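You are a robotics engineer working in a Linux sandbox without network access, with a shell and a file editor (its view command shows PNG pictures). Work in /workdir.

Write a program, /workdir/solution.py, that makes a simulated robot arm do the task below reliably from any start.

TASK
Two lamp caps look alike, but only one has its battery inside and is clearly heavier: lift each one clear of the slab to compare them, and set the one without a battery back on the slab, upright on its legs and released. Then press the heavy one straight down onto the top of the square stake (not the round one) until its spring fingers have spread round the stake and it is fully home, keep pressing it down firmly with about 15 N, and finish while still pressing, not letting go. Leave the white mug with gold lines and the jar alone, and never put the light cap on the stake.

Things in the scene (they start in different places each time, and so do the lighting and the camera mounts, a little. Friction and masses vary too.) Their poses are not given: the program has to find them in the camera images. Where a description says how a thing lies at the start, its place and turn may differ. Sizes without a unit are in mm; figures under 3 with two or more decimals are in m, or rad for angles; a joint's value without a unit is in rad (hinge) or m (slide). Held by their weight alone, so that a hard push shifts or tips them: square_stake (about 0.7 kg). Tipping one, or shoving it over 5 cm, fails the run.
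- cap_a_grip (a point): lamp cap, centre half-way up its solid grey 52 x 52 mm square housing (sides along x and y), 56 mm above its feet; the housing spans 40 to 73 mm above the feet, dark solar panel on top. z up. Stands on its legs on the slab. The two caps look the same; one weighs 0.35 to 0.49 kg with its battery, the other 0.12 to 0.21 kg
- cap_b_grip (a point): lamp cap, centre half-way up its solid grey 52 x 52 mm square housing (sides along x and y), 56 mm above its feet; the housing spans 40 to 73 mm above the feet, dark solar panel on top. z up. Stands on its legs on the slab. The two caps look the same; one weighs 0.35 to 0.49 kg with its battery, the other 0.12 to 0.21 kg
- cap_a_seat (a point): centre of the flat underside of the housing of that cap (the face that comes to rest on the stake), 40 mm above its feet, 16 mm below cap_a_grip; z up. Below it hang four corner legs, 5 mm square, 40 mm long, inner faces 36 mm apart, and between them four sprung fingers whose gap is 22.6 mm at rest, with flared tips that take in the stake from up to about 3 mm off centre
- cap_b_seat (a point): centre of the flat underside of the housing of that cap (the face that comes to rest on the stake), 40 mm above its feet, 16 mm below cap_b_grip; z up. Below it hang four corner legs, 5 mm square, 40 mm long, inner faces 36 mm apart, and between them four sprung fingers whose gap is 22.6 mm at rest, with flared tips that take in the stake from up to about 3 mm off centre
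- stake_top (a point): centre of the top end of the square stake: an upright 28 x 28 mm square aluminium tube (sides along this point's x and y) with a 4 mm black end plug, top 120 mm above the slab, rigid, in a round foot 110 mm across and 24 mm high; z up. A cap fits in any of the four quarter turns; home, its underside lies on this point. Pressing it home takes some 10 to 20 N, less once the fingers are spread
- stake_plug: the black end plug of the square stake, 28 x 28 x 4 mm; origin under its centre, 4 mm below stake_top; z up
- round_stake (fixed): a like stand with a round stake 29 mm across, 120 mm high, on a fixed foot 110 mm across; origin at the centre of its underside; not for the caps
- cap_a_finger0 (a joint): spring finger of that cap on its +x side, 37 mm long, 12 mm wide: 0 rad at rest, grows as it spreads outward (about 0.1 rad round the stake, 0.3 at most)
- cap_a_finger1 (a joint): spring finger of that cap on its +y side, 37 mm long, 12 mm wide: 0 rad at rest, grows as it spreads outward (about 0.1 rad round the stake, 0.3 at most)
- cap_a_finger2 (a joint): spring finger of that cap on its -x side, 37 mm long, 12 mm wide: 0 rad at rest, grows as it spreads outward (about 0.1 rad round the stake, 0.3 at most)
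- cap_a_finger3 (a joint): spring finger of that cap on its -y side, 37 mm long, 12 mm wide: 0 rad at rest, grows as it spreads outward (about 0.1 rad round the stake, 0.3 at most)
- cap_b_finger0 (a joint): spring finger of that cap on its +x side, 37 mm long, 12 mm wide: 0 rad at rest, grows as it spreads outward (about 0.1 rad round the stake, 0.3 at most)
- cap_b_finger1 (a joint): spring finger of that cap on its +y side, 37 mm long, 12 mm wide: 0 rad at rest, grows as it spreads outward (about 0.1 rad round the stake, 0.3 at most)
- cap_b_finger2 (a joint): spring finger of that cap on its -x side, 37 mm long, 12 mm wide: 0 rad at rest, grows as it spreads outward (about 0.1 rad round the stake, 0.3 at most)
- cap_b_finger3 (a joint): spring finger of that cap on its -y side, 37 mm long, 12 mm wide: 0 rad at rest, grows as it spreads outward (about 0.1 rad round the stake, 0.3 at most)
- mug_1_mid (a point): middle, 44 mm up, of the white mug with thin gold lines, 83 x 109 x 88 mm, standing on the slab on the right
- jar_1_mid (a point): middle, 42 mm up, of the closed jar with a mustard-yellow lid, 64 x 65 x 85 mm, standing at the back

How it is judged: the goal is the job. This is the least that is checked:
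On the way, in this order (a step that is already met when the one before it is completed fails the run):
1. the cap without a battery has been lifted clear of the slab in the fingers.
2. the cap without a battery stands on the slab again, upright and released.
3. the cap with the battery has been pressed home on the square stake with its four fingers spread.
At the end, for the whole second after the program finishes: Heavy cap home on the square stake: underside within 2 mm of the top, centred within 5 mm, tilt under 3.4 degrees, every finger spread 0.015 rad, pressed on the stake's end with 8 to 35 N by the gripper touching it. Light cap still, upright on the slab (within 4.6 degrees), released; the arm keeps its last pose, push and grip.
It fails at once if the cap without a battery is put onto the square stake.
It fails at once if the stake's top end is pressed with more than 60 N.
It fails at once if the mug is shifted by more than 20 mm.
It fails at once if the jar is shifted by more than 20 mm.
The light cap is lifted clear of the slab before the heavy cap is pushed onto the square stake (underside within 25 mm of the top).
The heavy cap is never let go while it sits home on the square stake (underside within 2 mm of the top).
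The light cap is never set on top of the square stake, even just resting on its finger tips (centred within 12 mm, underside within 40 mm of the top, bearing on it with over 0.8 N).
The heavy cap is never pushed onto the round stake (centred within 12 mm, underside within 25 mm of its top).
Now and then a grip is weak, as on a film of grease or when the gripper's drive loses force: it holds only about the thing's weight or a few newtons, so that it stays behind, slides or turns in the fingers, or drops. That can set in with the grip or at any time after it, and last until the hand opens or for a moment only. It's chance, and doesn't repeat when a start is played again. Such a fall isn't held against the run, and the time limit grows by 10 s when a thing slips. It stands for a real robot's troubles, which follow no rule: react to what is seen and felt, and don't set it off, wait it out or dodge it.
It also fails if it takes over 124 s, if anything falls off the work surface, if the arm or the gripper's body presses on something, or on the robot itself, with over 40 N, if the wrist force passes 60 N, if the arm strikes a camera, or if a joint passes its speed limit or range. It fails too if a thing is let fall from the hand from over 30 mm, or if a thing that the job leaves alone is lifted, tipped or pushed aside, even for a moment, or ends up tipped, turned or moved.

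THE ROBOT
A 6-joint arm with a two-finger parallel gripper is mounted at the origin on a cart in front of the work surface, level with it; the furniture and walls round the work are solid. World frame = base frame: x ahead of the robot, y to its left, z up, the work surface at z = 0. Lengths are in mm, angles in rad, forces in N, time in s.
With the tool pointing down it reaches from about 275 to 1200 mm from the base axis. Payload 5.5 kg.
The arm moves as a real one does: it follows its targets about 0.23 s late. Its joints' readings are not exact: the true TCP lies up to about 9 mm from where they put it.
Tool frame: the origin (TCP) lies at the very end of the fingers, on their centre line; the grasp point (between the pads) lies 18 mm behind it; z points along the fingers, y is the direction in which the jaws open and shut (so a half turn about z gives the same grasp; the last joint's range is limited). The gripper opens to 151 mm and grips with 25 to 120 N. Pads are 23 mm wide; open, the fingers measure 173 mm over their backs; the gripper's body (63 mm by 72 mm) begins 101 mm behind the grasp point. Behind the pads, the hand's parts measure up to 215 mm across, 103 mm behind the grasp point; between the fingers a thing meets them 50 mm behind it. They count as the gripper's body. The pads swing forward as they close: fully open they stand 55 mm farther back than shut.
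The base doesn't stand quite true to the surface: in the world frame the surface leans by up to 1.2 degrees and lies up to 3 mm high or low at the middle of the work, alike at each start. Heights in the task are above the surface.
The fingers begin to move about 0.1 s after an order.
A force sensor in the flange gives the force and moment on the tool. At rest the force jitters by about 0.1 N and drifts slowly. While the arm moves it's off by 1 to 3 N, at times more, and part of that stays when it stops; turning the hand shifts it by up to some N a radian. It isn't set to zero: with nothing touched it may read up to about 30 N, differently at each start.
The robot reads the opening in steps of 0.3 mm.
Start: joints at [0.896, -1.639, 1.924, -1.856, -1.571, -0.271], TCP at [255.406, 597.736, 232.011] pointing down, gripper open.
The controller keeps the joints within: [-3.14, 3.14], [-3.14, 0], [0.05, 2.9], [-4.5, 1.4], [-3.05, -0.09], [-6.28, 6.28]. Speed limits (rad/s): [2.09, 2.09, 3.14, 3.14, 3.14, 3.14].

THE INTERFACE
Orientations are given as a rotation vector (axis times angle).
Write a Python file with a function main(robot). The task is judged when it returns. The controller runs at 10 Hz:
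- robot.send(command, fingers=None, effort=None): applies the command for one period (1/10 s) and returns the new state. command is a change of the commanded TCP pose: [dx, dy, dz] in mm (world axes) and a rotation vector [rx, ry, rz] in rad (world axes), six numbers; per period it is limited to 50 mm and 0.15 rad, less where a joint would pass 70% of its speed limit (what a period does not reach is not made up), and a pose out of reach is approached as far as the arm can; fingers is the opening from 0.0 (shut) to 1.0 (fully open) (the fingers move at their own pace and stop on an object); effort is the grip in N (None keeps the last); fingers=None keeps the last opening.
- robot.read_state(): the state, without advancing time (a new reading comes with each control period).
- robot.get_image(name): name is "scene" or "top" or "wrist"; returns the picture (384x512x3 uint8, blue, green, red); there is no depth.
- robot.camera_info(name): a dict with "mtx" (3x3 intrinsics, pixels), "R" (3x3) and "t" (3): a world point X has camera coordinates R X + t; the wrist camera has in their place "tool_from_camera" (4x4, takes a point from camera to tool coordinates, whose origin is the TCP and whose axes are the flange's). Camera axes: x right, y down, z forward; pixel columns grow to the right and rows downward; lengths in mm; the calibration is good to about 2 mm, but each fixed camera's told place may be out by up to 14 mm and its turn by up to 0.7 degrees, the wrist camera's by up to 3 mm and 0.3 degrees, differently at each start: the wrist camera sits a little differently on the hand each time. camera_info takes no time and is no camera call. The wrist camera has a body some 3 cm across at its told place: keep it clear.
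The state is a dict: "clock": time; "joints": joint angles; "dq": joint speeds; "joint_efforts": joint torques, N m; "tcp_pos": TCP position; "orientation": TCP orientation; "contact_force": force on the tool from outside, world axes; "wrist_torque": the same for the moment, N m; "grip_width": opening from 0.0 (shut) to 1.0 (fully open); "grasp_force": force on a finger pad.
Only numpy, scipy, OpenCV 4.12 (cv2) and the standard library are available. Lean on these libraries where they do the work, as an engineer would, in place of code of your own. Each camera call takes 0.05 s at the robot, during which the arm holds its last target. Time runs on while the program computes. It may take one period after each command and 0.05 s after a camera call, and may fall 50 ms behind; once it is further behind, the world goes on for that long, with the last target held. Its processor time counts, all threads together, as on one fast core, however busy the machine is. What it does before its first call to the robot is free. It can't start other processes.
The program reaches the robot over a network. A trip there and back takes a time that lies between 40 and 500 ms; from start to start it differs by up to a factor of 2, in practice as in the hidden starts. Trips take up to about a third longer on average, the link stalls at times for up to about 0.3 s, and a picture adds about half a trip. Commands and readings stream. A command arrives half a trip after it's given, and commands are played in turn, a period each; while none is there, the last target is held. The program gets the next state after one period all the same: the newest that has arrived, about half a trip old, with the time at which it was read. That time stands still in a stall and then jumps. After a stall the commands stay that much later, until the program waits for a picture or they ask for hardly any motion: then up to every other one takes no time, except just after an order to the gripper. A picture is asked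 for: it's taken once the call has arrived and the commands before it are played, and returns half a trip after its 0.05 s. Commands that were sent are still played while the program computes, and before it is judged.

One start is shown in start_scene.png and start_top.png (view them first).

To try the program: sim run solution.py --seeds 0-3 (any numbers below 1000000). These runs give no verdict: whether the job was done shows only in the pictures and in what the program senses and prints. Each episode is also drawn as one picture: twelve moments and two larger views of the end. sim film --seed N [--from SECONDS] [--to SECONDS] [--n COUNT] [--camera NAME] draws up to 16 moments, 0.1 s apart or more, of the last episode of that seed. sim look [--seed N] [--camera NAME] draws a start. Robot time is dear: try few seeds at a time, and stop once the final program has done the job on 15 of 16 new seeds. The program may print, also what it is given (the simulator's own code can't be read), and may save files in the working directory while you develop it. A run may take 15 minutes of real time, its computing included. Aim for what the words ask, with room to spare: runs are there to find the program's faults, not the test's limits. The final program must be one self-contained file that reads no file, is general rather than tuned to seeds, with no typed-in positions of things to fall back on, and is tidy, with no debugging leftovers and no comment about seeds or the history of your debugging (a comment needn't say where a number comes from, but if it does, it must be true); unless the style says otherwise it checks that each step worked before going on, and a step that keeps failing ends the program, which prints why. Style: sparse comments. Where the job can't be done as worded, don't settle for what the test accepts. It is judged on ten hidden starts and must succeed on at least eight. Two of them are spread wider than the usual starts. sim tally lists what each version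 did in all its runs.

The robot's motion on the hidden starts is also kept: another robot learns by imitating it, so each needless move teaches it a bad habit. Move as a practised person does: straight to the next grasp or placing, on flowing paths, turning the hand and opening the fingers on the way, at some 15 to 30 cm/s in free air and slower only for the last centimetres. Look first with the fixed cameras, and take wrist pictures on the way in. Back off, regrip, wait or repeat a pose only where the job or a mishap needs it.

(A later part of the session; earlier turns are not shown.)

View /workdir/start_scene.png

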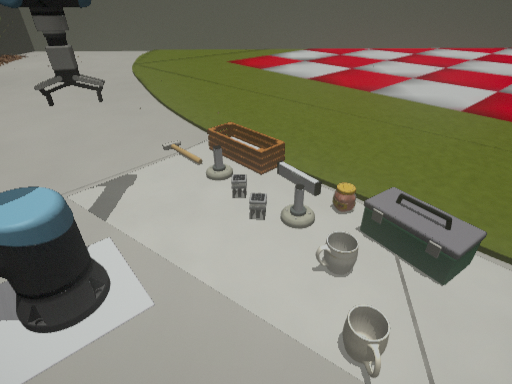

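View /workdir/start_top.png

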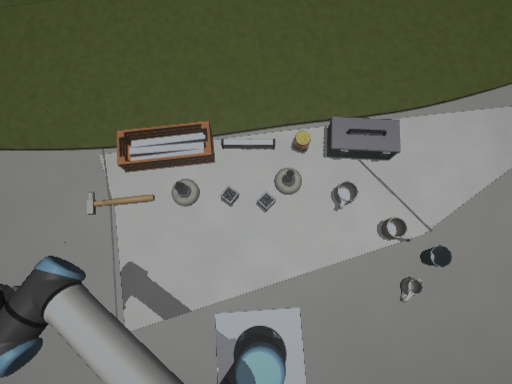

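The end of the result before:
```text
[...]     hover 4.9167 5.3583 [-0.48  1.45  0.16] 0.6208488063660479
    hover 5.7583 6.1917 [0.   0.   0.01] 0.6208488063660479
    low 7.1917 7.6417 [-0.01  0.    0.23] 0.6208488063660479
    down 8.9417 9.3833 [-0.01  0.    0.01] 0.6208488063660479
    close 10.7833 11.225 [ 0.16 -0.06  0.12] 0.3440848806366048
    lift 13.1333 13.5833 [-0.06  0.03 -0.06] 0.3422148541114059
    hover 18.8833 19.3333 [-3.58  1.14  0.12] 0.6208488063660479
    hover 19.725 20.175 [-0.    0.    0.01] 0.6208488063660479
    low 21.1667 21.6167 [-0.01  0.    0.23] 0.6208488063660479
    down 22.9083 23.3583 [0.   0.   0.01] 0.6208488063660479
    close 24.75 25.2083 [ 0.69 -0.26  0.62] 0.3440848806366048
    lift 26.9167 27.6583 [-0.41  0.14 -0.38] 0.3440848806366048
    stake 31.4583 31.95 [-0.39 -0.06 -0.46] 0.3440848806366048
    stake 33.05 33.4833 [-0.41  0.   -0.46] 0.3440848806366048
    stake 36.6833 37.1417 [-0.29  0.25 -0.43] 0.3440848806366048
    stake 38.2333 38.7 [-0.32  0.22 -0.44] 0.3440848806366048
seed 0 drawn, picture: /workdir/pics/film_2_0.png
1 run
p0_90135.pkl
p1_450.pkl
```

```bash
cd /workdir; cat > v1.py <<'E'
import pickle,cv2,numpy as np
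np.set_printoptions(precision=2,suppress=True,linewidth=200)
D=pickle.load(open('d/p1_450.pkl','rb'))
ims=[p[0] for p in D['pics']]
ims=[ims[i] for i in (1,2,3,4,7,9,11,12,13,14,15,5)]
cv2.imwrite('m.png',np.vstack([np.hstack(ims[i:i+3]) for i in (0,3,6,9)]))
for l in D['log']: print('%.2f'%l['clock'],l['tag'],l['cmd'][2].round(1),l['tcp_pos'],l['contact_force'],l['wrist_torque'],'%.1f %.1f'%(l['grip_width']*151,l['grasp_force']),l['joint_efforts'][1:4])
E
python3 v1.py > o.txt; sed -n '25,260p' o.txt
```

View /workdir/m.png

```text
2.82 hover 197.0 [335.64 362.94 206.93] [ 14.42  15.11 -29.82] [ 0.21 -0.52 -0.16] 93.7 0.0 [-13.19 -47.46  -4.5 ]
2.92 hover 195.0 [341.93 344.46 204.93] [ 15.24  14.64 -30.18] [ 0.2  -0.53 -0.16] 93.7 0.0 [-11.49 -47.46  -4.5 ]
3.02 hover 193.0 [348.25 325.86 202.92] [ 14.16  12.44 -28.98] [ 0.17 -0.51 -0.14] 93.7 0.0 [ -9.94 -47.68  -4.52]
3.12 hover 191.1 [354.56 307.2  200.87] [ 15.28  13.52 -30.34] [ 0.16 -0.51 -0.14] 93.7 0.0 [ -8.45 -47.61  -4.51]
3.22 hover 189.1 [360.88 288.56 198.83] [ 14.83  12.25 -29.25] [ 0.14 -0.49 -0.13] 93.7 0.0 [ -7.15 -47.65  -4.51]
3.32 hover 187.3 [367.16 270.   196.8 ] [ 15.91  11.36 -29.92] [ 0.12 -0.48 -0.13] 93.7 0.0 [ -6.01 -47.66  -4.51]
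3.42 hover 185.5 [373.4 251.6 194.8] [ 14.58  11.73 -29.57] [ 0.1  -0.48 -0.11] 93.7 0.0 [ -5.04 -47.67  -4.5 ]
3.52 hover 183.7 [379.53 233.42 192.81] [ 15.86  11.95 -30.66] [ 0.09 -0.46 -0.11] 93.7 0.0 [ -4.23 -47.71  -4.56]
3.61 hover 182.1 [385.06 217.01 191.03] [ 15.39  11.45 -31.38] [ 0.06 -0.44 -0.1 ] 93.7 0.0 [ -3.62 -47.68  -4.52]
3.72 hover 180.5 [391.46 198.02 188.96] [ 15.24  10.3  -30.2 ] [ 0.05 -0.43 -0.1 ] 93.7 0.0 [ -3.19 -47.64  -4.52]
3.81 hover 178.9 [396.74 182.34 187.25] [ 16.04   9.84 -30.54] [ 0.03 -0.43 -0.09] 93.7 0.0 [ -2.93 -47.62  -4.52]
3.91 hover 177.5 [402.33 165.71 185.45] [ 16.26   9.91 -30.49] [ 0.03 -0.41 -0.08] 93.7 0.0 [ -2.83 -47.57  -4.52]
4.02 hover 176.2 [408.16 148.33 183.57] [ 15.16  10.18 -29.6 ] [ 0.04 -0.39 -0.08] 93.7 0.0 [ -2.96 -47.51  -4.52]
4.11 hover 175.0 [412.89 134.21 182.04] [ 16.09   8.57 -29.57] [ 0.03 -0.38 -0.08] 93.7 0.0 [ -3.17 -47.45  -4.5 ]
4.21 hover 173.9 [417.81 119.49 180.43] [ 16.28   8.19 -29.74] [ 0.02 -0.37 -0.07] 93.7 0.0 [ -3.33 -47.36  -4.49]
4.31 hover 172.9 [422.47 105.54 178.94] [ 15.46   8.07 -30.46] [-0.   -0.35 -0.06] 93.7 0.0 [ -3.86 -47.28  -4.48]
4.42 hover 172.0 [427.19  91.4  177.42] [ 14.73   8.15 -29.82] [-0.01 -0.35 -0.04] 93.7 0.0 [ -4.42 -47.18  -4.47]
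4.51 hover 171.3 [430.89  80.28 176.22] [ 15.44   7.33 -30.33] [-0.   -0.33 -0.05] 93.7 0.0 [ -4.94 -47.11  -4.46]
4.62 hover 170.8 [434.9   68.22 174.93] [ 14.92   6.73 -30.05] [-0.02 -0.31 -0.05] 93.7 0.0 [ -5.58 -47.01  -4.45]
4.71 hover 170.3 [437.96  58.99 173.93] [ 14.91   6.29 -29.55] [-0.03 -0.32 -0.04] 93.7 0.0 [ -6.12 -46.92  -4.44]
4.81 hover 170.1 [440.94  50.01 172.97] [ 14.78   6.04 -30.05] [-0.02 -0.3  -0.04] 93.7 0.0 [ -6.7  -46.83  -4.42]
4.92 hover 170.0 [443.7   41.65 172.07] [ 15.32   6.5  -29.77] [-0.02 -0.3  -0.04] 93.7 0.0 [ -7.24 -46.75  -4.42]
5.45 hover 170.0 [449.77  23.19 170.08] [ 14.51   5.96 -29.86] [-0.01 -0.26 -0.04] 93.7 0.0 [ -7.93 -46.61  -4.45]
5.55 hover 170.0 [449.9   22.8  170.03] [ 14.69   5.98 -29.72] [-0.01 -0.28 -0.03] 93.7 0.0 [ -7.74 -46.64  -4.46]
5.65 hover 170.0 [449.96  22.63 170.02] [ 14.34   6.17 -29.88] [ 0.   -0.26 -0.03] 93.7 0.0 [ -7.64 -46.66  -4.47]
5.76 hover 170.0 [449.98  22.55 170.01] [ 14.65   6.   -30.06] [ 0.01 -0.27 -0.04] 93.7 0.0 [ -7.6  -46.66  -4.47]
6.30 low 164.8 [450.   22.5 170. ] [ 14.54   6.08 -30.06] [ 0.01 -0.27 -0.02] 93.7 0.0 [ -7.58 -46.66  -4.47]
6.40 low 151.9 [450.    22.5  170.01] [ 14.54   5.98 -30.14] [-0.   -0.27 -0.03] 93.7 0.0 [ -7.59 -46.67  -4.46]
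6.49 low 135.0 [450.   22.5 170. ] [ 14.71   6.11 -30.21] [ 0.01 -0.27 -0.02] 93.7 0.0 [ -7.58 -46.67  -4.47]
6.60 low 118.1 [450.08  22.47 169.46] [ 14.56   5.88 -29.52] [ 0.   -0.26 -0.03] 93.7 0.0 [ -6.06 -45.06  -4.64]
6.69 low 105.2 [450.22  22.42 166.52] [ 15.3    6.19 -28.78] [ 0.   -0.26 -0.04] 93.7 0.0 [ -4.13 -43.24  -4.87]
6.79 low 100.0 [450.38  22.37 158.86] [ 14.46   5.71 -29.05] [ 0.   -0.26 -0.02] 93.7 0.0 [ -4.08 -43.22  -4.87]
6.90 low 100.0 [450.5   22.33 145.61] [ 14.2    5.65 -27.87] [ 0.01 -0.26 -0.04] 93.7 0.0 [ -5.92 -44.24  -4.71]
7.00 low 100.0 [450.48  22.33 131.21] [ 14.59   6.06 -29.73] [ 0.01 -0.27 -0.02] 93.7 0.0 [ -8.85 -45.8   -4.48]
7.10 low 100.0 [450.27  22.4  117.96] [ 14.71   6.35 -30.  ] [ 0.02 -0.27 -0.03] 93.7 0.0 [-12.67 -47.45  -4.15]
7.19 low 100.0 [450.09  22.46 109.41] [ 14.68   6.26 -30.4 ] [ 0.01 -0.27 -0.02] 93.7 0.0 [-14.14 -47.69  -4.03]
7.74 down 93.8 [449.99  22.5  100.1 ] [ 14.95   6.21 -29.87] [ 0.02 -0.27 -0.04] 93.7 0.0 [-10.4  -43.97  -4.46]
7.84 down 78.9 [449.99  22.51 100.04] [ 15.06   6.14 -29.81] [ 0.01 -0.28 -0.04] 93.7 0.0 [-10.37 -43.94  -4.47]
7.93 down 61.1 [450.    22.5  100.02] [ 15.18   6.21 -29.98] [ 0.01 -0.28 -0.04] 93.7 0.0 [-10.35 -43.93  -4.47]
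8.04 down 46.2 [450.1   22.47  99.34] [ 14.87   6.34 -29.41] [ 0.02 -0.28 -0.04] 93.7 0.0 [ -7.81 -42.14  -4.71]
8.14 down 40.0 [450.31  22.4   95.36] [ 14.24   5.84 -28.53] [ 0.01 -0.26 -0.03] 93.7 0.0 [ -4.9  -40.21  -4.97]
8.24 down 40.0 [450.43  22.36  86.08] [ 14.57   5.97 -28.76] [ 0.01 -0.24 -0.03] 93.7 0.0 [ -5.96 -40.83  -4.99]
8.34 down 40.0 [450.56  22.31  72.95] [ 14.31   5.5  -28.75] [-0.   -0.26 -0.02] 93.7 0.0 [ -9.96 -41.87  -4.63]
8.44 down 40.0 [450.36  22.37  59.45] [ 14.09   5.67 -30.42] [ 0.   -0.27 -0.04] 93.7 0.0 [-16.24 -43.8   -4.15]
8.53 down 40.0 [450.15  22.43  50.29] [ 14.68   6.58 -31.06] [ 0.02 -0.27 -0.03] 93.7 0.0 [-19.18 -44.11  -3.92]
8.64 down 40.0 [449.93  22.52  44.33] [ 14.37   5.46 -30.26] [ 0.01 -0.26 -0.03] 93.7 0.0 [-17.12 -42.35  -4.16]
8.74 down 40.0 [449.95  22.51  41.94] [ 14.81   5.95 -29.92] [-0.   -0.27 -0.02] 93.7 0.0 [-15.73 -41.26  -4.3 ]
8.84 down 40.0 [449.96  22.51  40.83] [ 14.6    6.07 -29.89] [ 0.01 -0.26 -0.03] 93.7 0.0 [-14.76 -40.75  -4.39]
8.94 down 40.0 [449.98  22.5   40.35] [ 14.62   5.86 -29.88] [ 0.   -0.27 -0.03] 93.7 0.0 [-14.33 -40.5   -4.43]
9.47 close 40.0 [450.    22.5   40.01] [ 14.6    5.89 -29.66] [ 0.   -0.27 -0.04] 93.7 0.0 [-14.03 -40.32  -4.47]
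9.58 close 40.0 [450.   22.5  40. ] [ 14.45   5.73 -29.69] [-0.   -0.26 -0.03] 93.7 0.0 [-14.03 -40.32  -4.48]
9.68 close 40.0 [450.   22.5  40. ] [ 14.55   5.78 -29.77] [-0.   -0.27 -0.04] 93.7 0.0 [-14.02 -40.33  -4.47]
9.78 close 40.0 [450.01  22.5   40.01] [ 14.5    5.67 -30.03] [-0.01 -0.27 -0.03] 88.7 0.0 [-14.01 -40.29  -4.47]
9.88 close 40.0 [450.   22.5  40. ] [ 14.58   5.62 -30.02] [-0.01 -0.26 -0.04] 72.6 0.0 [-14.04 -40.33  -4.47]
9.97 close 40.0 [450.    22.45  40.03] [ 14.46   5.92 -29.67] [ 0.02 -0.28 -0.03] 57.9 0.0 [-13.84 -40.06  -4.46]
10.07 close 40.0 [450.49  22.34  40.4 ] [ 15.08   6.2  -25.63] [-0.02 -0.52 -0.02] 50.8 61.7 [-12.43 -37.78  -3.77]
10.18 close 40.0 [450.48  22.34  40.39] [ 15.39   6.18 -25.6 ] [-0.   -0.52 -0.04] 50.8 61.7 [-12.18 -37.32  -3.7 ]
10.28 close 40.0 [450.43  22.36  40.35] [ 15.17   5.84 -29.9 ] [-0.07 -0.42 -0.02] 51.4 33.8 [-13.53 -38.94  -4.15]
10.38 close 40.0 [450.16  22.44  40.13] [ 15.39   5.89 -28.8 ] [-0.09 -0.51 -0.02] 52.0 11.3 [-13.7  -39.48  -4.13]
10.48 close 40.0 [450.16  22.44  40.12] [ 15.39   5.93 -28.89] [-0.09 -0.49 -0.01] 52.0 10.9 [-13.65 -39.42  -4.13]
10.58 close 40.0 [450.16  22.44  40.12] [ 15.29   5.92 -28.95] [-0.08 -0.49 -0.02] 52.0 10.9 [-13.65 -39.41  -4.14]
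10.68 close 40.0 [450.16  22.44  40.12] [ 15.37   6.04 -28.92] [-0.08 -0.49 -0.03] 52.0 10.9 [-13.64 -39.41  -4.13]
10.78 close 40.0 [450.16  22.44  40.12] [ 15.24   5.78 -28.84] [-0.07 -0.48 -0.03] 52.0 10.9 [-13.64 -39.42  -4.14]
11.32 lift 41.4 [450.16  22.44  40.12] [ 15.15   6.01 -28.92] [-0.08 -0.5  -0.02] 52.0 10.9 [-13.64 -39.42  -4.14]
11.43 lift 45.0 [450.16  22.44  40.12] [ 15.27   6.21 -28.8 ] [-0.07 -0.48 -0.02] 52.0 10.9 [-13.64 -39.42  -4.13]
11.53 lift 49.8 [450.16  22.43  40.12] [ 15.12   5.86 -28.63] [-0.07 -0.5  -0.02] 52.0 10.9 [-13.65 -39.4   -4.14]
11.62 lift 55.2 [450.06  22.48  40.18] [ 14.6    5.92 -30.35] [-0.04 -0.33 -0.02] 52.0 10.8 [-15.02 -40.9   -4.41]
11.73 lift 60.0 [449.87  22.55  41.  ] [ 15.2    5.81 -31.  ] [ 0.02 -0.3  -0.04] 52.0 10.5 [-15.95 -41.69  -4.4 ]
11.83 lift 63.6 [449.85  22.56  43.22] [ 14.57   5.86 -31.43] [ 0.01 -0.29 -0.04] 52.0 9.9 [-15.76 -41.83  -4.41]
11.93 lift 65.0 [449.88  22.54  46.77] [ 15.37   5.79 -31.03] [ 0.01 -0.28 -0.04] 52.0 8.9 [-14.92 -41.8   -4.47]
12.03 lift 65.0 [449.93  22.52  50.8 ] [ 14.57   5.43 -31.36] [-0.01 -0.26 -0.03] 52.0 8.0 [-13.83 -41.65  -4.53]
12.13 lift 65.0 [449.98  22.51  55.76] [ 14.67   5.92 -31.35] [ 0.02 -0.27 -0.02] 51.7 10.9 [-12.67 -41.64  -4.63]
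12.23 lift 65.0 [450.02  22.5   59.72] [ 14.59   6.16 -30.59] [-0.02 -0.26 -0.02] 51.7 10.9 [-11.54 -41.42  -4.72]
12.32 lift 65.0 [450.03  22.49  62.23] [ 14.45   6.49 -30.74] [ 0.03 -0.27 -0.02] 51.7 10.9 [-11.22 -41.48  -4.73]
12.43 lift 65.0 [450.01  22.51  63.79] [ 14.54   6.25 -30.93] [ 0.03 -0.31 -0.03] 51.7 10.9 [-11.86 -41.94  -4.62]
12.53 lift 65.0 [449.98  22.52  64.44] [ 14.98   6.41 -30.95] [ 0.03 -0.32 -0.03] 51.7 10.9 [-12.29 -42.2   -4.57]
12.63 lift 65.0 [449.97  22.52  64.73] [ 14.87   6.21 -30.8 ] [ 0.03 -0.34 -0.03] 51.7 10.9 [-12.51 -42.3   -4.55]
12.72 lift 65.0 [449.96  22.52  64.85] [ 14.96   6.28 -31.04] [ 0.03 -0.34 -0.03] 51.7 10.9 [-12.58 -42.35  -4.52]
12.82 lift 65.0 [449.95  22.53  64.9 ] [ 15.11   6.23 -31.16] [ 0.03 -0.34 -0.03] 51.7 10.9 [-12.65 -42.4   -4.52]
12.93 lift 65.0 [449.94  22.53  64.93] [ 14.88   6.28 -31.11] [ 0.04 -0.35 -0.02] 51.7 10.9 [-12.67 -42.43  -4.52]
13.03 lift 65.0 [449.94  22.53  64.94] [ 15.08   6.19 -31.02] [ 0.02 -0.35 -0.04] 51.7 10.9 [-12.66 -42.43  -4.52]
13.13 lift 65.0 [449.94  22.53  64.94] [ 14.98   6.2  -30.99] [ 0.04 -0.35 -0.03] 51.7 10.9 [-12.68 -42.42  -4.52]
13.68 set 63.2 [449.94  22.53  64.95] [ 15.02   6.21 -31.12] [ 0.02 -0.34 -0.02] 51.7 10.9 [-12.68 -42.43  -4.52]
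13.78 set 58.8 [449.94  22.53  64.94] [ 15.04   6.31 -31.06] [ 0.02 -0.33 -0.04] 51.7 10.9 [-12.69 -42.43  -4.52]
13.88 set 53.0 [449.94  22.53  64.95] [ 15.19   6.08 -31.29] [ 0.03 -0.35 -0.04] 51.7 10.9 [-12.68 -42.43  -4.53]
13.98 set 47.2 [450.03  22.52  64.8 ] [ 14.97   6.8  -28.73] [ 0.28 -0.37 -0.03] 51.7 11.1 [-11.06 -40.92  -4.44]
14.08 set 42.8 [450.2   22.49  63.86] [ 14.99   6.66 -28.29] [ 0.2  -0.41 -0.04] 51.7 11.5 [-10.04 -40.06  -4.43]
14.18 set 41.0 [450.24  22.46  61.49] [ 14.88   6.62 -28.2 ] [ 0.16 -0.4  -0.04] 51.7 12.4 [-10.57 -39.94  -4.45]
14.28 set 41.0 [450.26  22.44  57.14] [ 15.     6.23 -28.35] [ 0.13 -0.38 -0.02] 51.7 13.9 [-11.09 -40.05  -4.34]
14.38 set 41.0 [450.24  22.44  52.25] [ 14.98   5.72 -28.61] [ 0.11 -0.37 -0.03] 51.7 11.9 [-12.78 -40.47  -4.26]
14.48 set 41.0 [450.1   22.46  47.6 ] [ 14.56   6.08 -28.79] [-0.03 -0.26 -0.02] 51.7 10.9 [-14.7  -41.14  -4.23]
14.58 set 41.0 [450.03  22.48  44.31] [ 14.88   6.09 -29.63] [-0.02 -0.25 -0.03] 51.7 10.9 [-15.13 -41.03  -4.17]
14.68 set 41.0 [450.03  22.48  42.66] [ 14.85   6.18 -29.31] [-0.   -0.25 -0.03] 51.7 10.9 [-14.81 -40.55  -4.25]
14.78 set 41.0 [450.04  22.48  41.72] [ 14.59   6.06 -28.86] [-0.03 -0.23 -0.03] 51.7 10.9 [-14.14 -40.19  -4.33]
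14.88 set 41.0 [450.05  22.47  41.35] [ 14.53   5.75 -29.02] [-0.06 -0.2  -0.04] 52.0 10.9 [-13.84 -40.04  -4.37]
14.97 set 41.0 [450.06  22.47  41.19] [ 14.64   5.94 -28.91] [-0.06 -0.21 -0.03] 52.0 10.9 [-13.7  -39.98  -4.39]
15.08 open 41.0 [450.06  22.46  41.12] [ 14.42   6.07 -28.75] [-0.06 -0.19 -0.03] 52.0 10.9 [-13.64 -39.94  -4.41]
15.18 open 41.0 [450.06  22.46  41.09] [ 14.41   5.96 -28.75] [-0.05 -0.18 -0.03] 52.0 10.9 [-13.59 -39.93  -4.41]
15.28 open 41.0 [450.06  22.46  41.07] [ 14.63   5.88 -28.75] [-0.07 -0.18 -0.03] 52.0 10.9 [-13.59 -39.91  -4.41]
15.38 open 41.0 [450.04  22.47  41.05] [ 14.67   5.88 -29.72] [ 0.01 -0.26 -0.04] 54.5 0.0 [-14.12 -40.51  -4.5 ]
15.48 open 41.0 [450.    22.5   41.01] [ 14.33   5.92 -29.54] [ 0.   -0.26 -0.03] 71.4 0.0 [-13.97 -40.43  -4.47]
15.57 open 41.0 [449.99  22.5   41.  ] [ 14.46   5.74 -29.28] [-0.   -0.26 -0.03] 86.1 0.0 [-13.96 -40.41  -4.47]
15.68 open 41.0 [450.    22.5   41.01] [ 14.88   5.86 -29.8 ] [ 0.   -0.28 -0.05] 93.5 0.0 [-13.95 -40.39  -4.47]
15.78 open 41.0 [449.99  22.5   41.  ] [ 14.78   5.84 -29.8 ] [-0.   -0.27 -0.03] 93.7 0.0 [-13.96 -40.39  -4.48]
15.88 open 41.0 [450.    22.5   41.01] [ 14.62   5.76 -29.64] [-0.   -0.26 -0.03] 93.7 0.0 [-13.96 -40.39  -4.46]
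15.98 open 41.0 [450.    22.5   41.01] [ 14.72   6.   -29.88] [ 0.   -0.27 -0.03] 93.7 0.0 [-13.96 -40.4   -4.47]
16.07 open 41.0 [450.    22.5   41.01] [ 14.51   5.87 -29.69] [ 0.01 -0.25 -0.03] 93.7 0.0 [-13.96 -40.41  -4.48]
16.18 open 41.0 [450.    22.5   41.01] [ 14.57   5.85 -29.73] [ 0.   -0.26 -0.04] 93.7 0.0 [-13.96 -40.4   -4.47]
16.27 up 44.6 [450.   22.5  41. ] [ 14.63   5.86 -29.76] [-0.   -0.27 -0.03] 93.7 0.0 [-13.96 -40.41  -4.46]
16.38 up 54.4 [450.   22.5  41. ] [ 14.58   5.87 -29.71] [-0.   -0.27 -0.02] 93.7 0.0 [-13.95 -40.4   -4.46]
16.48 up 68.9 [450.   22.5  41. ] [ 14.6    6.06 -29.85] [ 0.   -0.27 -0.04] 93.7 0.0 [-13.95 -40.41  -4.46]
16.57 up 86.4 [449.91  22.53  41.23] [ 14.53   5.91 -30.24] [ 0.   -0.28 -0.02] 93.7 0.0 [-15.83 -41.35  -4.43]
16.68 up 105.5 [449.85  22.55  43.47] [ 14.06   6.09 -30.8 ] [ 0.   -0.25 -0.03] 93.7 0.0 [-18.17 -42.76  -4.06]
16.78 up 124.6 [449.84  22.55  49.28] [ 14.42   5.9  -31.11] [-0.01 -0.25 -0.04] 93.7 0.0 [-18.13 -43.56  -4.04]
16.88 up 142.1 [449.98  22.5   58.35] [ 15.05   5.7  -30.67] [-0.01 -0.28 -0.04] 93.7 0.0 [-16.55 -43.98  -4.09]
16.98 up 156.6 [450.24  22.41  73.11] [ 15.15   6.04 -30.37] [-0.   -0.27 -0.02] 93.7 0.0 [-13.82 -44.22  -4.26]
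17.07 up 166.4 [450.48  22.33  88.1 ] [ 15.17   5.55 -29.84] [ 0.01 -0.28 -0.03] 93.7 0.0 [-11.33 -44.32  -4.39]
17.18 up 170.0 [450.69  22.25 105.81] [ 14.54   6.15 -29.79] [ 0.   -0.25 -0.03] 93.7 0.0 [ -8.94 -44.28  -4.55]
17.28 up 170.0 [450.8   22.22 124.93] [ 14.43   6.29 -29.9 ] [ 0.   -0.28 -0.03] 93.7 0.0 [ -6.97 -44.08  -4.66]
17.38 up 170.0 [450.79  22.22 140.91] [ 14.79   5.48 -30.24] [-0.   -0.27 -0.03] 93.7 0.0 [ -5.51 -43.65  -4.78]
17.48 up 170.0 [450.69  22.26 153.7 ] [ 15.04   6.19 -30.14] [-0.01 -0.27 -0.03] 93.7 0.0 [ -4.35 -43.    -4.88]
17.58 up 170.0 [450.52  22.32 162.08] [ 14.6    6.21 -29.78] [ 0.01 -0.26 -0.03] 93.7 0.0 [ -4.55 -43.45  -4.84]
17.68 up 170.0 [450.32  22.39 166.44] [ 14.07   6.28 -29.75] [ 0.02 -0.25 -0.02] 93.7 0.0 [ -5.89 -44.94  -4.69]
17.77 hover 170.0 [450.18  22.44 168.33] [ 14.53   6.34 -30.02] [ 0.02 -0.26 -0.04] 93.7 0.0 [ -6.73 -45.81  -4.58]
17.88 hover 170.0 [450.08  22.47 169.33] [ 14.54   6.22 -30.29] [ 0.   -0.25 -0.02] 93.7 0.0 [ -7.23 -46.3   -4.52]
17.98 hover 170.0 [450.05  22.48 169.7 ] [ 14.56   6.21 -29.93] [ 0.01 -0.27 -0.03] 93.7 0.0 [ -7.42 -46.51  -4.53]
18.07 hover 170.0 [450.18  22.45 169.87] [ 14.7    6.34 -29.98] [ 0.02 -0.24 -0.03] 93.7 0.0 [ -5.86 -47.    -4.57]
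18.18 hover 170.0 [451.62  22.02 169.92] [ 13.87   5.79 -30.69] [ 0.02 -0.18 -0.03] 93.7 0.0 [ -3.56 -47.59  -4.7 ]
18.27 hover 170.0 [454.97  20.91 170.01] [ 14.26   6.31 -30.07] [ 0.03 -0.18 -0.04] 93.7 0.0 [ -3.39 -47.83  -4.74]
18.38 hover 170.0 [461.97  18.62 170.1 ] [ 15.12   7.18 -29.08] [ 0.03 -0.2  -0.05] 93.7 0.0 [ -5.25 -47.67  -4.68]
18.48 hover 170.0 [470.32  15.89 170.19] [ 14.72   7.45 -30.55] [ 0.04 -0.23 -0.04] 93.7 0.0 [ -7.67 -47.4   -4.63]
18.58 hover 170.0 [482.5  11.9 170.3] [ 14.42   8.43 -29.84] [ 0.03 -0.28 -0.06] 93.7 0.0 [-11.3  -46.92  -4.55]
18.68 hover 170.0 [495.28   7.73 170.38] [ 14.55   8.98 -30.06] [ 0.02 -0.32 -0.07] 93.7 0.0 [-14.96 -46.46  -4.47]
18.78 hover 170.0 [508.78   3.32 170.42] [ 15.39   9.76 -29.  ] [ 0.04 -0.38 -0.08] 93.7 0.0 [-18.73 -45.95  -4.41]
18.88 hover 170.0 [522.22  -1.08 170.42] [ 16.02  11.07 -29.78] [ 0.02 -0.45 -0.1 ] 93.7 0.0 [-22.44 -45.46  -4.36]
19.43 hover 170.0 [563.39 -14.5  170.03] [ 15.1   13.08 -29.84] [ 0.1  -0.51 -0.13] 93.7 0.0 [-30.14 -44.92  -4.4 ]
19.53 hover 170.0 [564.29 -14.78 170.  ] [ 15.16  13.05 -29.84] [ 0.12 -0.52 -0.13] 93.7 0.0 [-29.31 -45.18  -4.44]
19.63 hover 170.0 [564.69 -14.91 170.  ] [ 15.26  13.48 -29.69] [ 0.12 -0.51 -0.14] 93.7 0.0 [-28.92 -45.3   -4.45]
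19.73 hover 170.0 [564.86 -14.96 170.  ] [ 15.01  13.18 -29.59] [ 0.12 -0.5  -0.14] 93.7 0.0 [-28.76 -45.37  -4.46]
20.27 low 164.8 [565. -15. 170.] [ 15.04  13.36 -29.69] [ 0.11 -0.49 -0.13] 93.7 0.0 [-28.63 -45.42  -4.47]
20.38 low 151.9 [565. -15. 170.] [ 14.99  13.14 -29.69] [ 0.12 -0.48 -0.14] 93.7 0.0 [-28.62 -45.42  -4.47]
20.48 low 135.0 [565.   -15.   170.01] [ 15.12  13.22 -29.61] [ 0.12 -0.49 -0.14] 93.7 0.0 [-28.63 -45.42  -4.47]
20.57 low 118.1 [565.08 -15.02 169.46] [ 15.19  13.1  -29.27] [ 0.12 -0.49 -0.14] 93.7 0.0 [-26.77 -43.89  -4.62]
20.68 low 105.2 [565.25 -15.08 166.14] [ 15.31  12.94 -29.21] [ 0.1  -0.49 -0.13] 93.7 0.0 [-24.61 -42.11  -4.8 ]
20.77 low 100.0 [565.4  -15.13 158.06] [ 14.67  12.61 -28.88] [ 0.1  -0.49 -0.14] 93.7 0.0 [-24.84 -42.09  -4.81]
20.87 low 100.0 [565.44 -15.15 146.74] [ 15.28  12.86 -29.35] [ 0.12 -0.48 -0.13] 93.7 0.0 [-26.55 -42.84  -4.68]
20.97 low 100.0 [565.44 -15.15 132.42] [ 15.44  12.27 -30.34] [ 0.1  -0.5  -0.13] 93.7 0.0 [-30.14 -44.36  -4.46]
21.07 low 100.0 [565.21 -15.08 117.96] [ 15.77  12.78 -30.47] [ 0.11 -0.49 -0.15] 93.7 0.0 [-34.45 -45.83  -4.18]
21.17 low 100.0 [565.03 -15.02 109.43] [ 15.35  12.97 -30.32] [ 0.12 -0.49 -0.12] 93.7 0.0 [-36.19 -45.98  -4.1 ]
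21.72 down 93.8 [565.  -15.  100.1] [ 15.43  13.11 -29.98] [ 0.1  -0.49 -0.14] 93.7 0.0 [-31.73 -42.46  -4.46]
21.82 down 78.9 [564.99 -15.   100.04] [ 15.35  13.22 -29.94] [ 0.11 -0.5  -0.14] 93.7 0.0 [-31.69 -42.44  -4.46]
21.92 down 61.1 [565.   -15.   100.02] [ 15.18  13.16 -29.77] [ 0.11 -0.5  -0.14] 93.7 0.0 [-31.66 -42.4   -4.47]
22.02 down 46.2 [565.1  -15.03  99.35] [ 15.3   13.11 -29.44] [ 0.12 -0.51 -0.12] 93.7 0.0 [-28.89 -40.75  -4.68]
22.12 down 40.0 [565.31 -15.1   95.41] [ 15.49  12.69 -28.77] [ 0.11 -0.49 -0.14] 93.7 0.0 [-25.99 -38.95  -4.9 ]
22.22 down 40.0 [565.48 -15.16  86.16] [ 15.17  12.82 -28.77] [ 0.1  -0.5  -0.13] 93.7 0.0 [-26.95 -39.13  -4.85]
22.31 down 40.0 [565.47 -15.15  74.14] [ 15.39  13.27 -29.38] [ 0.11 -0.49 -0.14] 93.7 0.0 [-31.17 -40.32  -4.58]
22.41 down 40.0 [565.3  -15.11  60.5 ] [ 15.23  12.85 -30.55] [ 0.11 -0.51 -0.13] 93.7 0.0 [-37.67 -42.23  -4.21]
22.51 down 40.0 [565.05 -15.03  50.27] [ 14.94  13.22 -30.35] [ 0.12 -0.49 -0.13] 93.7 0.0 [-40.43 -42.58  -4.05]
22.62 down 40.0 [564.9  -14.98  44.34] [ 14.56  12.82 -30.09] [ 0.1  -0.49 -0.13] 93.7 0.0 [-38.47 -40.81  -4.22]
22.72 down 40.0 [564.92 -14.98  41.89] [ 15.3   12.75 -30.11] [ 0.1  -0.51 -0.14] 93.7 0.0 [-36.77 -39.8   -4.33]
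22.82 down 40.0 [564.96 -14.99  40.82] [ 15.44  13.51 -30.  ] [ 0.12 -0.51 -0.13] 93.7 0.0 [-35.92 -39.31  -4.41]
22.91 down 40.0 [564.98 -15.    40.38] [ 15.03  13.36 -29.61] [ 0.12 -0.49 -0.14] 93.7 0.0 [-35.55 -39.12  -4.43]
23.46 close 40.0 [565. -15.  40.] [ 15.15  12.87 -29.45] [ 0.11 -0.5  -0.14] 93.7 0.0 [-35.23 -38.93  -4.46]
23.56 close 40.0 [565.   -15.    40.01] [ 15.15  12.86 -29.51] [ 0.12 -0.48 -0.14] 93.7 0.0 [-35.23 -38.93  -4.47]
23.66 close 40.0 [565. -15.  40.] [ 15.14  12.94 -29.66] [ 0.11 -0.49 -0.14] 93.7 0.0 [-35.24 -38.94  -4.47]
23.75 close 40.0 [565.01 -15.    40.01] [ 14.96  12.97 -29.94] [ 0.11 -0.51 -0.14] 89.8 0.0 [-35.17 -38.86  -4.45]
23.86 close 40.0 [565. -15.  40.] [ 15.1   12.83 -29.93] [ 0.11 -0.49 -0.14] 72.6 0.0 [-35.25 -38.95  -4.47]
23.95 close 40.0 [565. -15.  40.] [ 15.29  12.9  -29.85] [ 0.1  -0.5  -0.14] 57.9 0.0 [-35.24 -38.94  -4.47]
24.06 close 40.0 [565.69 -15.26  40.62] [ 15.3   12.96 -22.57] [-0.03 -0.5  -0.09] 52.0 59.2 [-31.45 -34.74  -3.54]
24.16 close 40.0 [565.69 -15.26  40.62] [ 15.27  12.98 -22.17] [-0.03 -0.48 -0.1 ] 52.0 59.2 [-31.11 -34.66  -3.54]
24.26 close 40.0 [565.68 -15.26  40.61] [ 15.35  12.99 -22.52] [-0.03 -0.47 -0.1 ] 52.0 59.2 [-31.11 -34.67  -3.53]
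24.36 close 40.0 [565.68 -15.26  40.62] [ 15.27  13.1  -22.46] [-0.04 -0.47 -0.11] 52.0 59.2 [-31.1  -34.67  -3.54]
24.45 close 40.0 [565.69 -15.26  40.61] [ 15.45  12.97 -22.5 ] [-0.03 -0.48 -0.1 ] 52.0 59.2 [-31.1  -34.67  -3.53]
24.56 close 40.0 [565.68 -15.26  40.61] [ 15.3   13.02 -22.45] [-0.03 -0.47 -0.11] 52.0 59.2 [-31.09 -34.68  -3.53]
24.66 close 40.0 [565.69 -15.26  40.62] [ 15.4   13.2  -22.47] [-0.03 -0.48 -0.12] 52.0 59.2 [-31.11 -34.67  -3.53]
24.75 close 40.0 [565.68 -15.26  40.61] [ 15.22  12.99 -22.37] [-0.04 -0.49 -0.1 ] 52.0 59.2 [-31.1  -34.67  -3.53]
25.31 lift 41.4 [565.69 -15.26  40.62] [ 15.39  12.98 -22.12] [-0.04 -0.48 -0.1 ] 52.0 59.2 [-31.1  -34.68  -3.53]
25.41 lift 45.0 [565.69 -15.26  40.62] [ 15.27  13.21 -22.41] [-0.03 -0.48 -0.11] 52.0 59.2 [-31.1  -34.67  -3.53]
25.51 lift 49.8 [565.69 -15.26  40.61] [ 15.36  12.93 -22.24] [-0.03 -0.48 -0.1 ] 52.0 59.2 [-31.1  -34.67  -3.53]
25.60 lift 55.2 [565.64 -15.26  40.7 ] [ 16.57  11.95 -26.06] [-0.34 -0.99 -0.09] 52.0 59.4 [-33.34 -35.79  -3.31]
25.70 lift 60.0 [565.05 -15.05  41.04] [ 14.98  12.51 -34.47] [ 0.07 -0.53 -0.13] 52.0 60.9 [-39.32 -42.28  -4.85]
25.81 lift 63.6 [564.51 -14.84  42.93] [ 14.93  12.79 -34.93] [ 0.08 -0.52 -0.13] 52.0 60.9 [-39.29 -42.67  -4.89]
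25.91 lift 65.0 [564.53 -14.84  46.46] [ 15.25  12.98 -34.83] [ 0.07 -0.53 -0.15] 52.0 60.9 [-38.37 -42.49  -4.91]
26.01 lift 65.0 [564.59 -14.86  50.87] [ 14.83  12.82 -34.54] [ 0.08 -0.54 -0.14] 52.0 60.9 [-37.25 -42.41  -4.95]
26.10 lift 65.0 [564.64 -14.88  55.09] [ 15.25  12.57 -34.13] [ 0.08 -0.54 -0.13] 52.0 60.9 [-36.08 -42.24  -5.01]
26.21 lift 65.0 [564.69 -14.89  59.43] [ 14.91  12.51 -34.99] [ 0.05 -0.53 -0.14] 52.0 60.9 [-34.87 -42.05  -5.08]
26.31 lift 65.0 [564.7 -14.9  62.1] [ 15.2   12.67 -34.9 ] [ 0.07 -0.54 -0.13] 52.0 60.9 [-34.62 -42.17  -5.09]
26.41 lift 65.0 [564.68 -14.89  63.49] [ 14.93  12.62 -34.76] [ 0.06 -0.52 -0.14] 52.0 60.9 [-35.25 -42.63  -5.05]
26.50 lift 65.0 [564.65 -14.88  64.1 ] [ 14.84  12.74 -34.51] [ 0.06 -0.52 -0.13] 52.0 60.9 [-35.67 -42.89  -4.99]
26.60 lift 65.0 [564.62 -14.86  64.39] [ 14.77  12.57 -34.84] [ 0.05 -0.51 -0.13] 52.0 60.9 [-35.92 -43.05  -5.02]
26.70 lift 65.0 [564.6  -14.86  64.53] [ 14.97  12.78 -34.94] [ 0.07 -0.52 -0.13] 52.0 60.9 [-36.03 -43.09  -4.98]
26.81 lift 65.0 [564.6  -14.87  64.58] [ 14.96  12.44 -34.96] [ 0.06 -0.54 -0.14] 52.0 60.9 [-36.07 -43.12  -4.98]
26.91 lift 65.0 [564.59 -14.86  64.6 ] [ 14.92  12.67 -35.04] [ 0.06 -0.53 -0.14] 52.0 60.9 [-36.09 -43.14  -4.97]
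26.92 lift 65.0 [564.59 -14.86  64.6 ] [ 14.95  12.56 -34.96] [ 0.06 -0.53 -0.13] 52.0 60.9 [-36.1  -43.14  -4.98]
26.92 lift 65.0 [564.59 -14.86  64.6 ] [ 14.95  12.56 -34.96] [ 0.06 -0.53 -0.13] 52.0 60.9 [-36.1  -43.14  -4.98]
27.75 up 68.5 [564.59 -14.86  64.62] [ 14.93  12.53 -34.99] [ 0.06 -0.52 -0.14] 52.0 60.9 [-36.11 -43.14  -4.98]
27.86 up 78.0 [564.59 -14.86  64.62] [ 15.01  12.51 -34.99] [ 0.07 -0.52 -0.12] 52.0 60.9 [-36.1  -43.14  -4.99]
27.96 up 92.0 [564.59 -14.86  64.62] [ 14.88  12.54 -35.15] [ 0.05 -0.52 -0.13] 52.0 60.9 [-36.11 -43.13  -4.98]
28.06 up 109.0 [564.49 -14.83  64.98] [ 15.3   12.65 -35.1 ] [ 0.06 -0.5  -0.13] 52.0 60.9 [-37.86 -44.14  -4.94]
28.16 up 127.5 [564.44 -14.82  67.08] [ 15.35  12.89 -35.94] [ 0.07 -0.54 -0.13] 52.0 60.9 [-40.02 -45.44  -4.71]
28.26 up 146.0 [564.4  -14.81  72.66] [ 14.32  13.04 -35.93] [ 0.07 -0.52 -0.13] 52.0 60.9 [-40.23 -46.23  -4.67]
28.36 up 163.0 [564.52 -14.84  82.38] [ 14.75  13.08 -35.31] [ 0.06 -0.54 -0.14] 52.0 60.9 [-38.78 -46.54  -4.7 ]
28.46 up 177.0 [564.73 -14.91  95.73] [ 14.31  12.37 -35.73] [ 0.07 -0.55 -0.13] 52.0 60.9 [-36.6 -46.7  -4.8]
28.55 up 186.5 [564.94 -14.99 110.26] [ 14.72  12.49 -35.73] [ 0.05 -0.53 -0.14] 52.0 60.9 [-34.37 -46.75  -4.9 ]
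28.66 up 190.0 [565.15 -15.05 128.86] [ 15.18  12.62 -34.25] [ 0.07 -0.54 -0.13] 52.0 60.9 [-32.   -46.7   -5.02]
28.76 up 190.0 [565.26 -15.09 145.94] [ 14.9   12.93 -34.29] [ 0.08 -0.55 -0.13] 52.0 60.9 [-30.03 -46.46  -5.11]
28.86 up 190.0 [565.28 -15.09 161.42] [ 14.81  12.47 -33.82] [ 0.06 -0.53 -0.13] 52.0 60.9 [-28.38 -46.05  -5.19]
28.96 up 190.0 [565.24 -15.08 173.82] [ 15.11  13.37 -33.44] [ 0.08 -0.52 -0.14] 52.0 60.9 [-26.97 -45.44  -5.29]
29.06 up 190.0 [565.11 -15.03 181.93] [ 15.14  13.19 -33.49] [ 0.07 -0.53 -0.14] 52.0 60.9 [-27.1  -45.92  -5.27]
29.16 up 190.0 [564.94 -14.98 186.14] [ 15.63  12.37 -34.  ] [ 0.06 -0.52 -0.14] 52.0 61.0 [-28.59 -47.38  -5.16]
29.26 up 190.0 [564.79 -14.93 188.06] [ 15.    12.93 -34.72] [ 0.07 -0.53 -0.14] 52.0 61.0 [-29.58 -48.29  -5.06]
29.36 up 190.0 [564.71 -14.9  188.91] [ 15.18  12.74 -34.65] [ 0.07 -0.54 -0.14] 52.0 61.0 [-30.07 -48.73  -5.02]
29.46 up 190.0 [564.68 -14.89 189.28] [ 14.99  13.07 -34.93] [ 0.06 -0.53 -0.14] 52.0 61.0 [-30.3  -48.96  -5.03]
29.56 stake 190.0 [564.65 -14.88 189.44] [ 15.    12.96 -35.06] [ 0.07 -0.53 -0.13] 52.0 61.0 [-30.38 -49.01  -4.99]
29.66 stake 190.0 [564.65 -14.88 189.5 ] [ 15.19  12.75 -35.12] [ 0.06 -0.54 -0.15] 52.0 61.0 [-30.42 -49.05  -4.99]
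29.76 stake 190.0 [564.64 -14.87 189.53] [ 15.17  13.04 -34.89] [ 0.07 -0.53 -0.14] 52.0 61.0 [-30.44 -49.07  -4.98]
29.86 stake 190.0 [564.63 -14.64 189.54] [ 15.36  12.81 -34.91] [ 0.   -0.54 -0.14] 52.0 61.0 [-30.78 -48.97  -4.96]
29.96 stake 190.0 [564.56 -13.07 189.55] [ 15.27  12.52 -34.75] [-0.06 -0.53 -0.13] 52.0 61.0 [-31.24 -48.83  -4.92]
30.05 stake 190.0 [564.39  -9.27 189.55] [ 15.44  11.85 -34.91] [-0.11 -0.56 -0.14] 52.0 61.0 [-31.31 -48.8   -4.92]
30.15 stake 190.0 [564.06  -1.96 189.55] [ 14.66  11.74 -34.34] [-0.11 -0.54 -0.13] 52.0 61.0 [-31.02 -48.86  -4.92]
30.15 stake 190.0 [564.06  -1.96 189.55] [ 14.66  11.74 -34.34] [-0.11 -0.54 -0.13] 52.0 61.0 [-31.02 -48.86  -4.92]
30.36 stake 190.0 [562.94  23.16 189.55] [ 15.19  11.9  -35.33] [-0.05 -0.55 -0.14] 52.0 61.0 [-30.11 -49.07  -4.95]
30.46 stake 190.0 [562.21  37.11 189.56] [ 15.18  13.63 -34.78] [ 0.38 -0.53 -0.14] 52.0 60.9 [-28.83 -49.46  -5.08]
30.56 stake 190.0 [561.62  46.15 189.55] [ 14.87  11.69 -34.39] [-0.03 -0.54 -0.14] 52.0 60.9 [-29.92 -49.19  -4.98]
30.66 stake 190.0 [561.14  55.93 189.56] [ 15.05  11.38 -34.33] [-0.15 -0.54 -0.13] 52.0 61.0 [-30.22 -49.09  -4.95]
30.75 stake 190.0 [560.58  68.38 189.56] [ 14.13  12.55 -34.53] [-0.05 -0.54 -0.14] 52.0 61.0 [-29.93 -49.18  -4.97]
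30.85 stake 190.0 [559.84  84.24 189.57] [ 15.16  13.02 -34.7 ] [ 0.05 -0.55 -0.13] 52.0 61.0 [-29.94 -49.24  -4.99]
30.96 stake 190.0 [558.94 102.12 189.57] [ 14.56  12.44 -33.72] [ 0.13 -0.53 -0.14] 52.0 61.0 [-30.29 -49.22  -5.  ]
31.06 stake 190.0 [558.08 117.84 189.57] [ 14.88  13.1  -34.63] [ 0.18 -0.55 -0.13] 52.0 61.0 [-30.84 -49.16  -5.01]
31.15 stake 190.0 [557.34 130.69 189.57] [ 15.06  13.33 -34.65] [ 0.22 -0.54 -0.14] 52.0 61.0 [-31.44 -49.08  -5.01]
31.26 stake 190.0 [556.58 143.02 189.56] [ 15.2   14.19 -35.21] [ 0.27 -0.54 -0.14] 52.0 60.9 [-32.18 -48.98  -5.  ]
31.36 stake 190.0 [556.06 150.82 189.56] [ 14.93  13.6  -34.66] [ 0.27 -0.53 -0.14] 52.0 60.9 [-32.56 -48.94  -5.  ]
31.46 stake 190.0 [555.75 155.23 189.55] [ 14.62  13.38 -34.26] [ 0.21 -0.52 -0.13] 52.0 61.0 [-32.62 -48.98  -5.  ]
32.05 stake 190.0 [555.48 159.03 189.55] [ 15.17  12.53 -34.52] [ 0.08 -0.55 -0.14] 52.0 61.0 [-32.48 -49.09  -5.  ]
32.15 stake 190.0 [555.48 159.04 189.55] [ 15.42  12.59 -34.37] [ 0.09 -0.56 -0.13] 52.0 61.0 [-32.48 -49.07  -5.  ]
32.25 stake 190.0 [555.48 159.05 189.55] [ 15.37  12.63 -34.54] [ 0.1  -0.56 -0.14] 52.0 61.0 [-32.49 -49.07  -5.  ]
```

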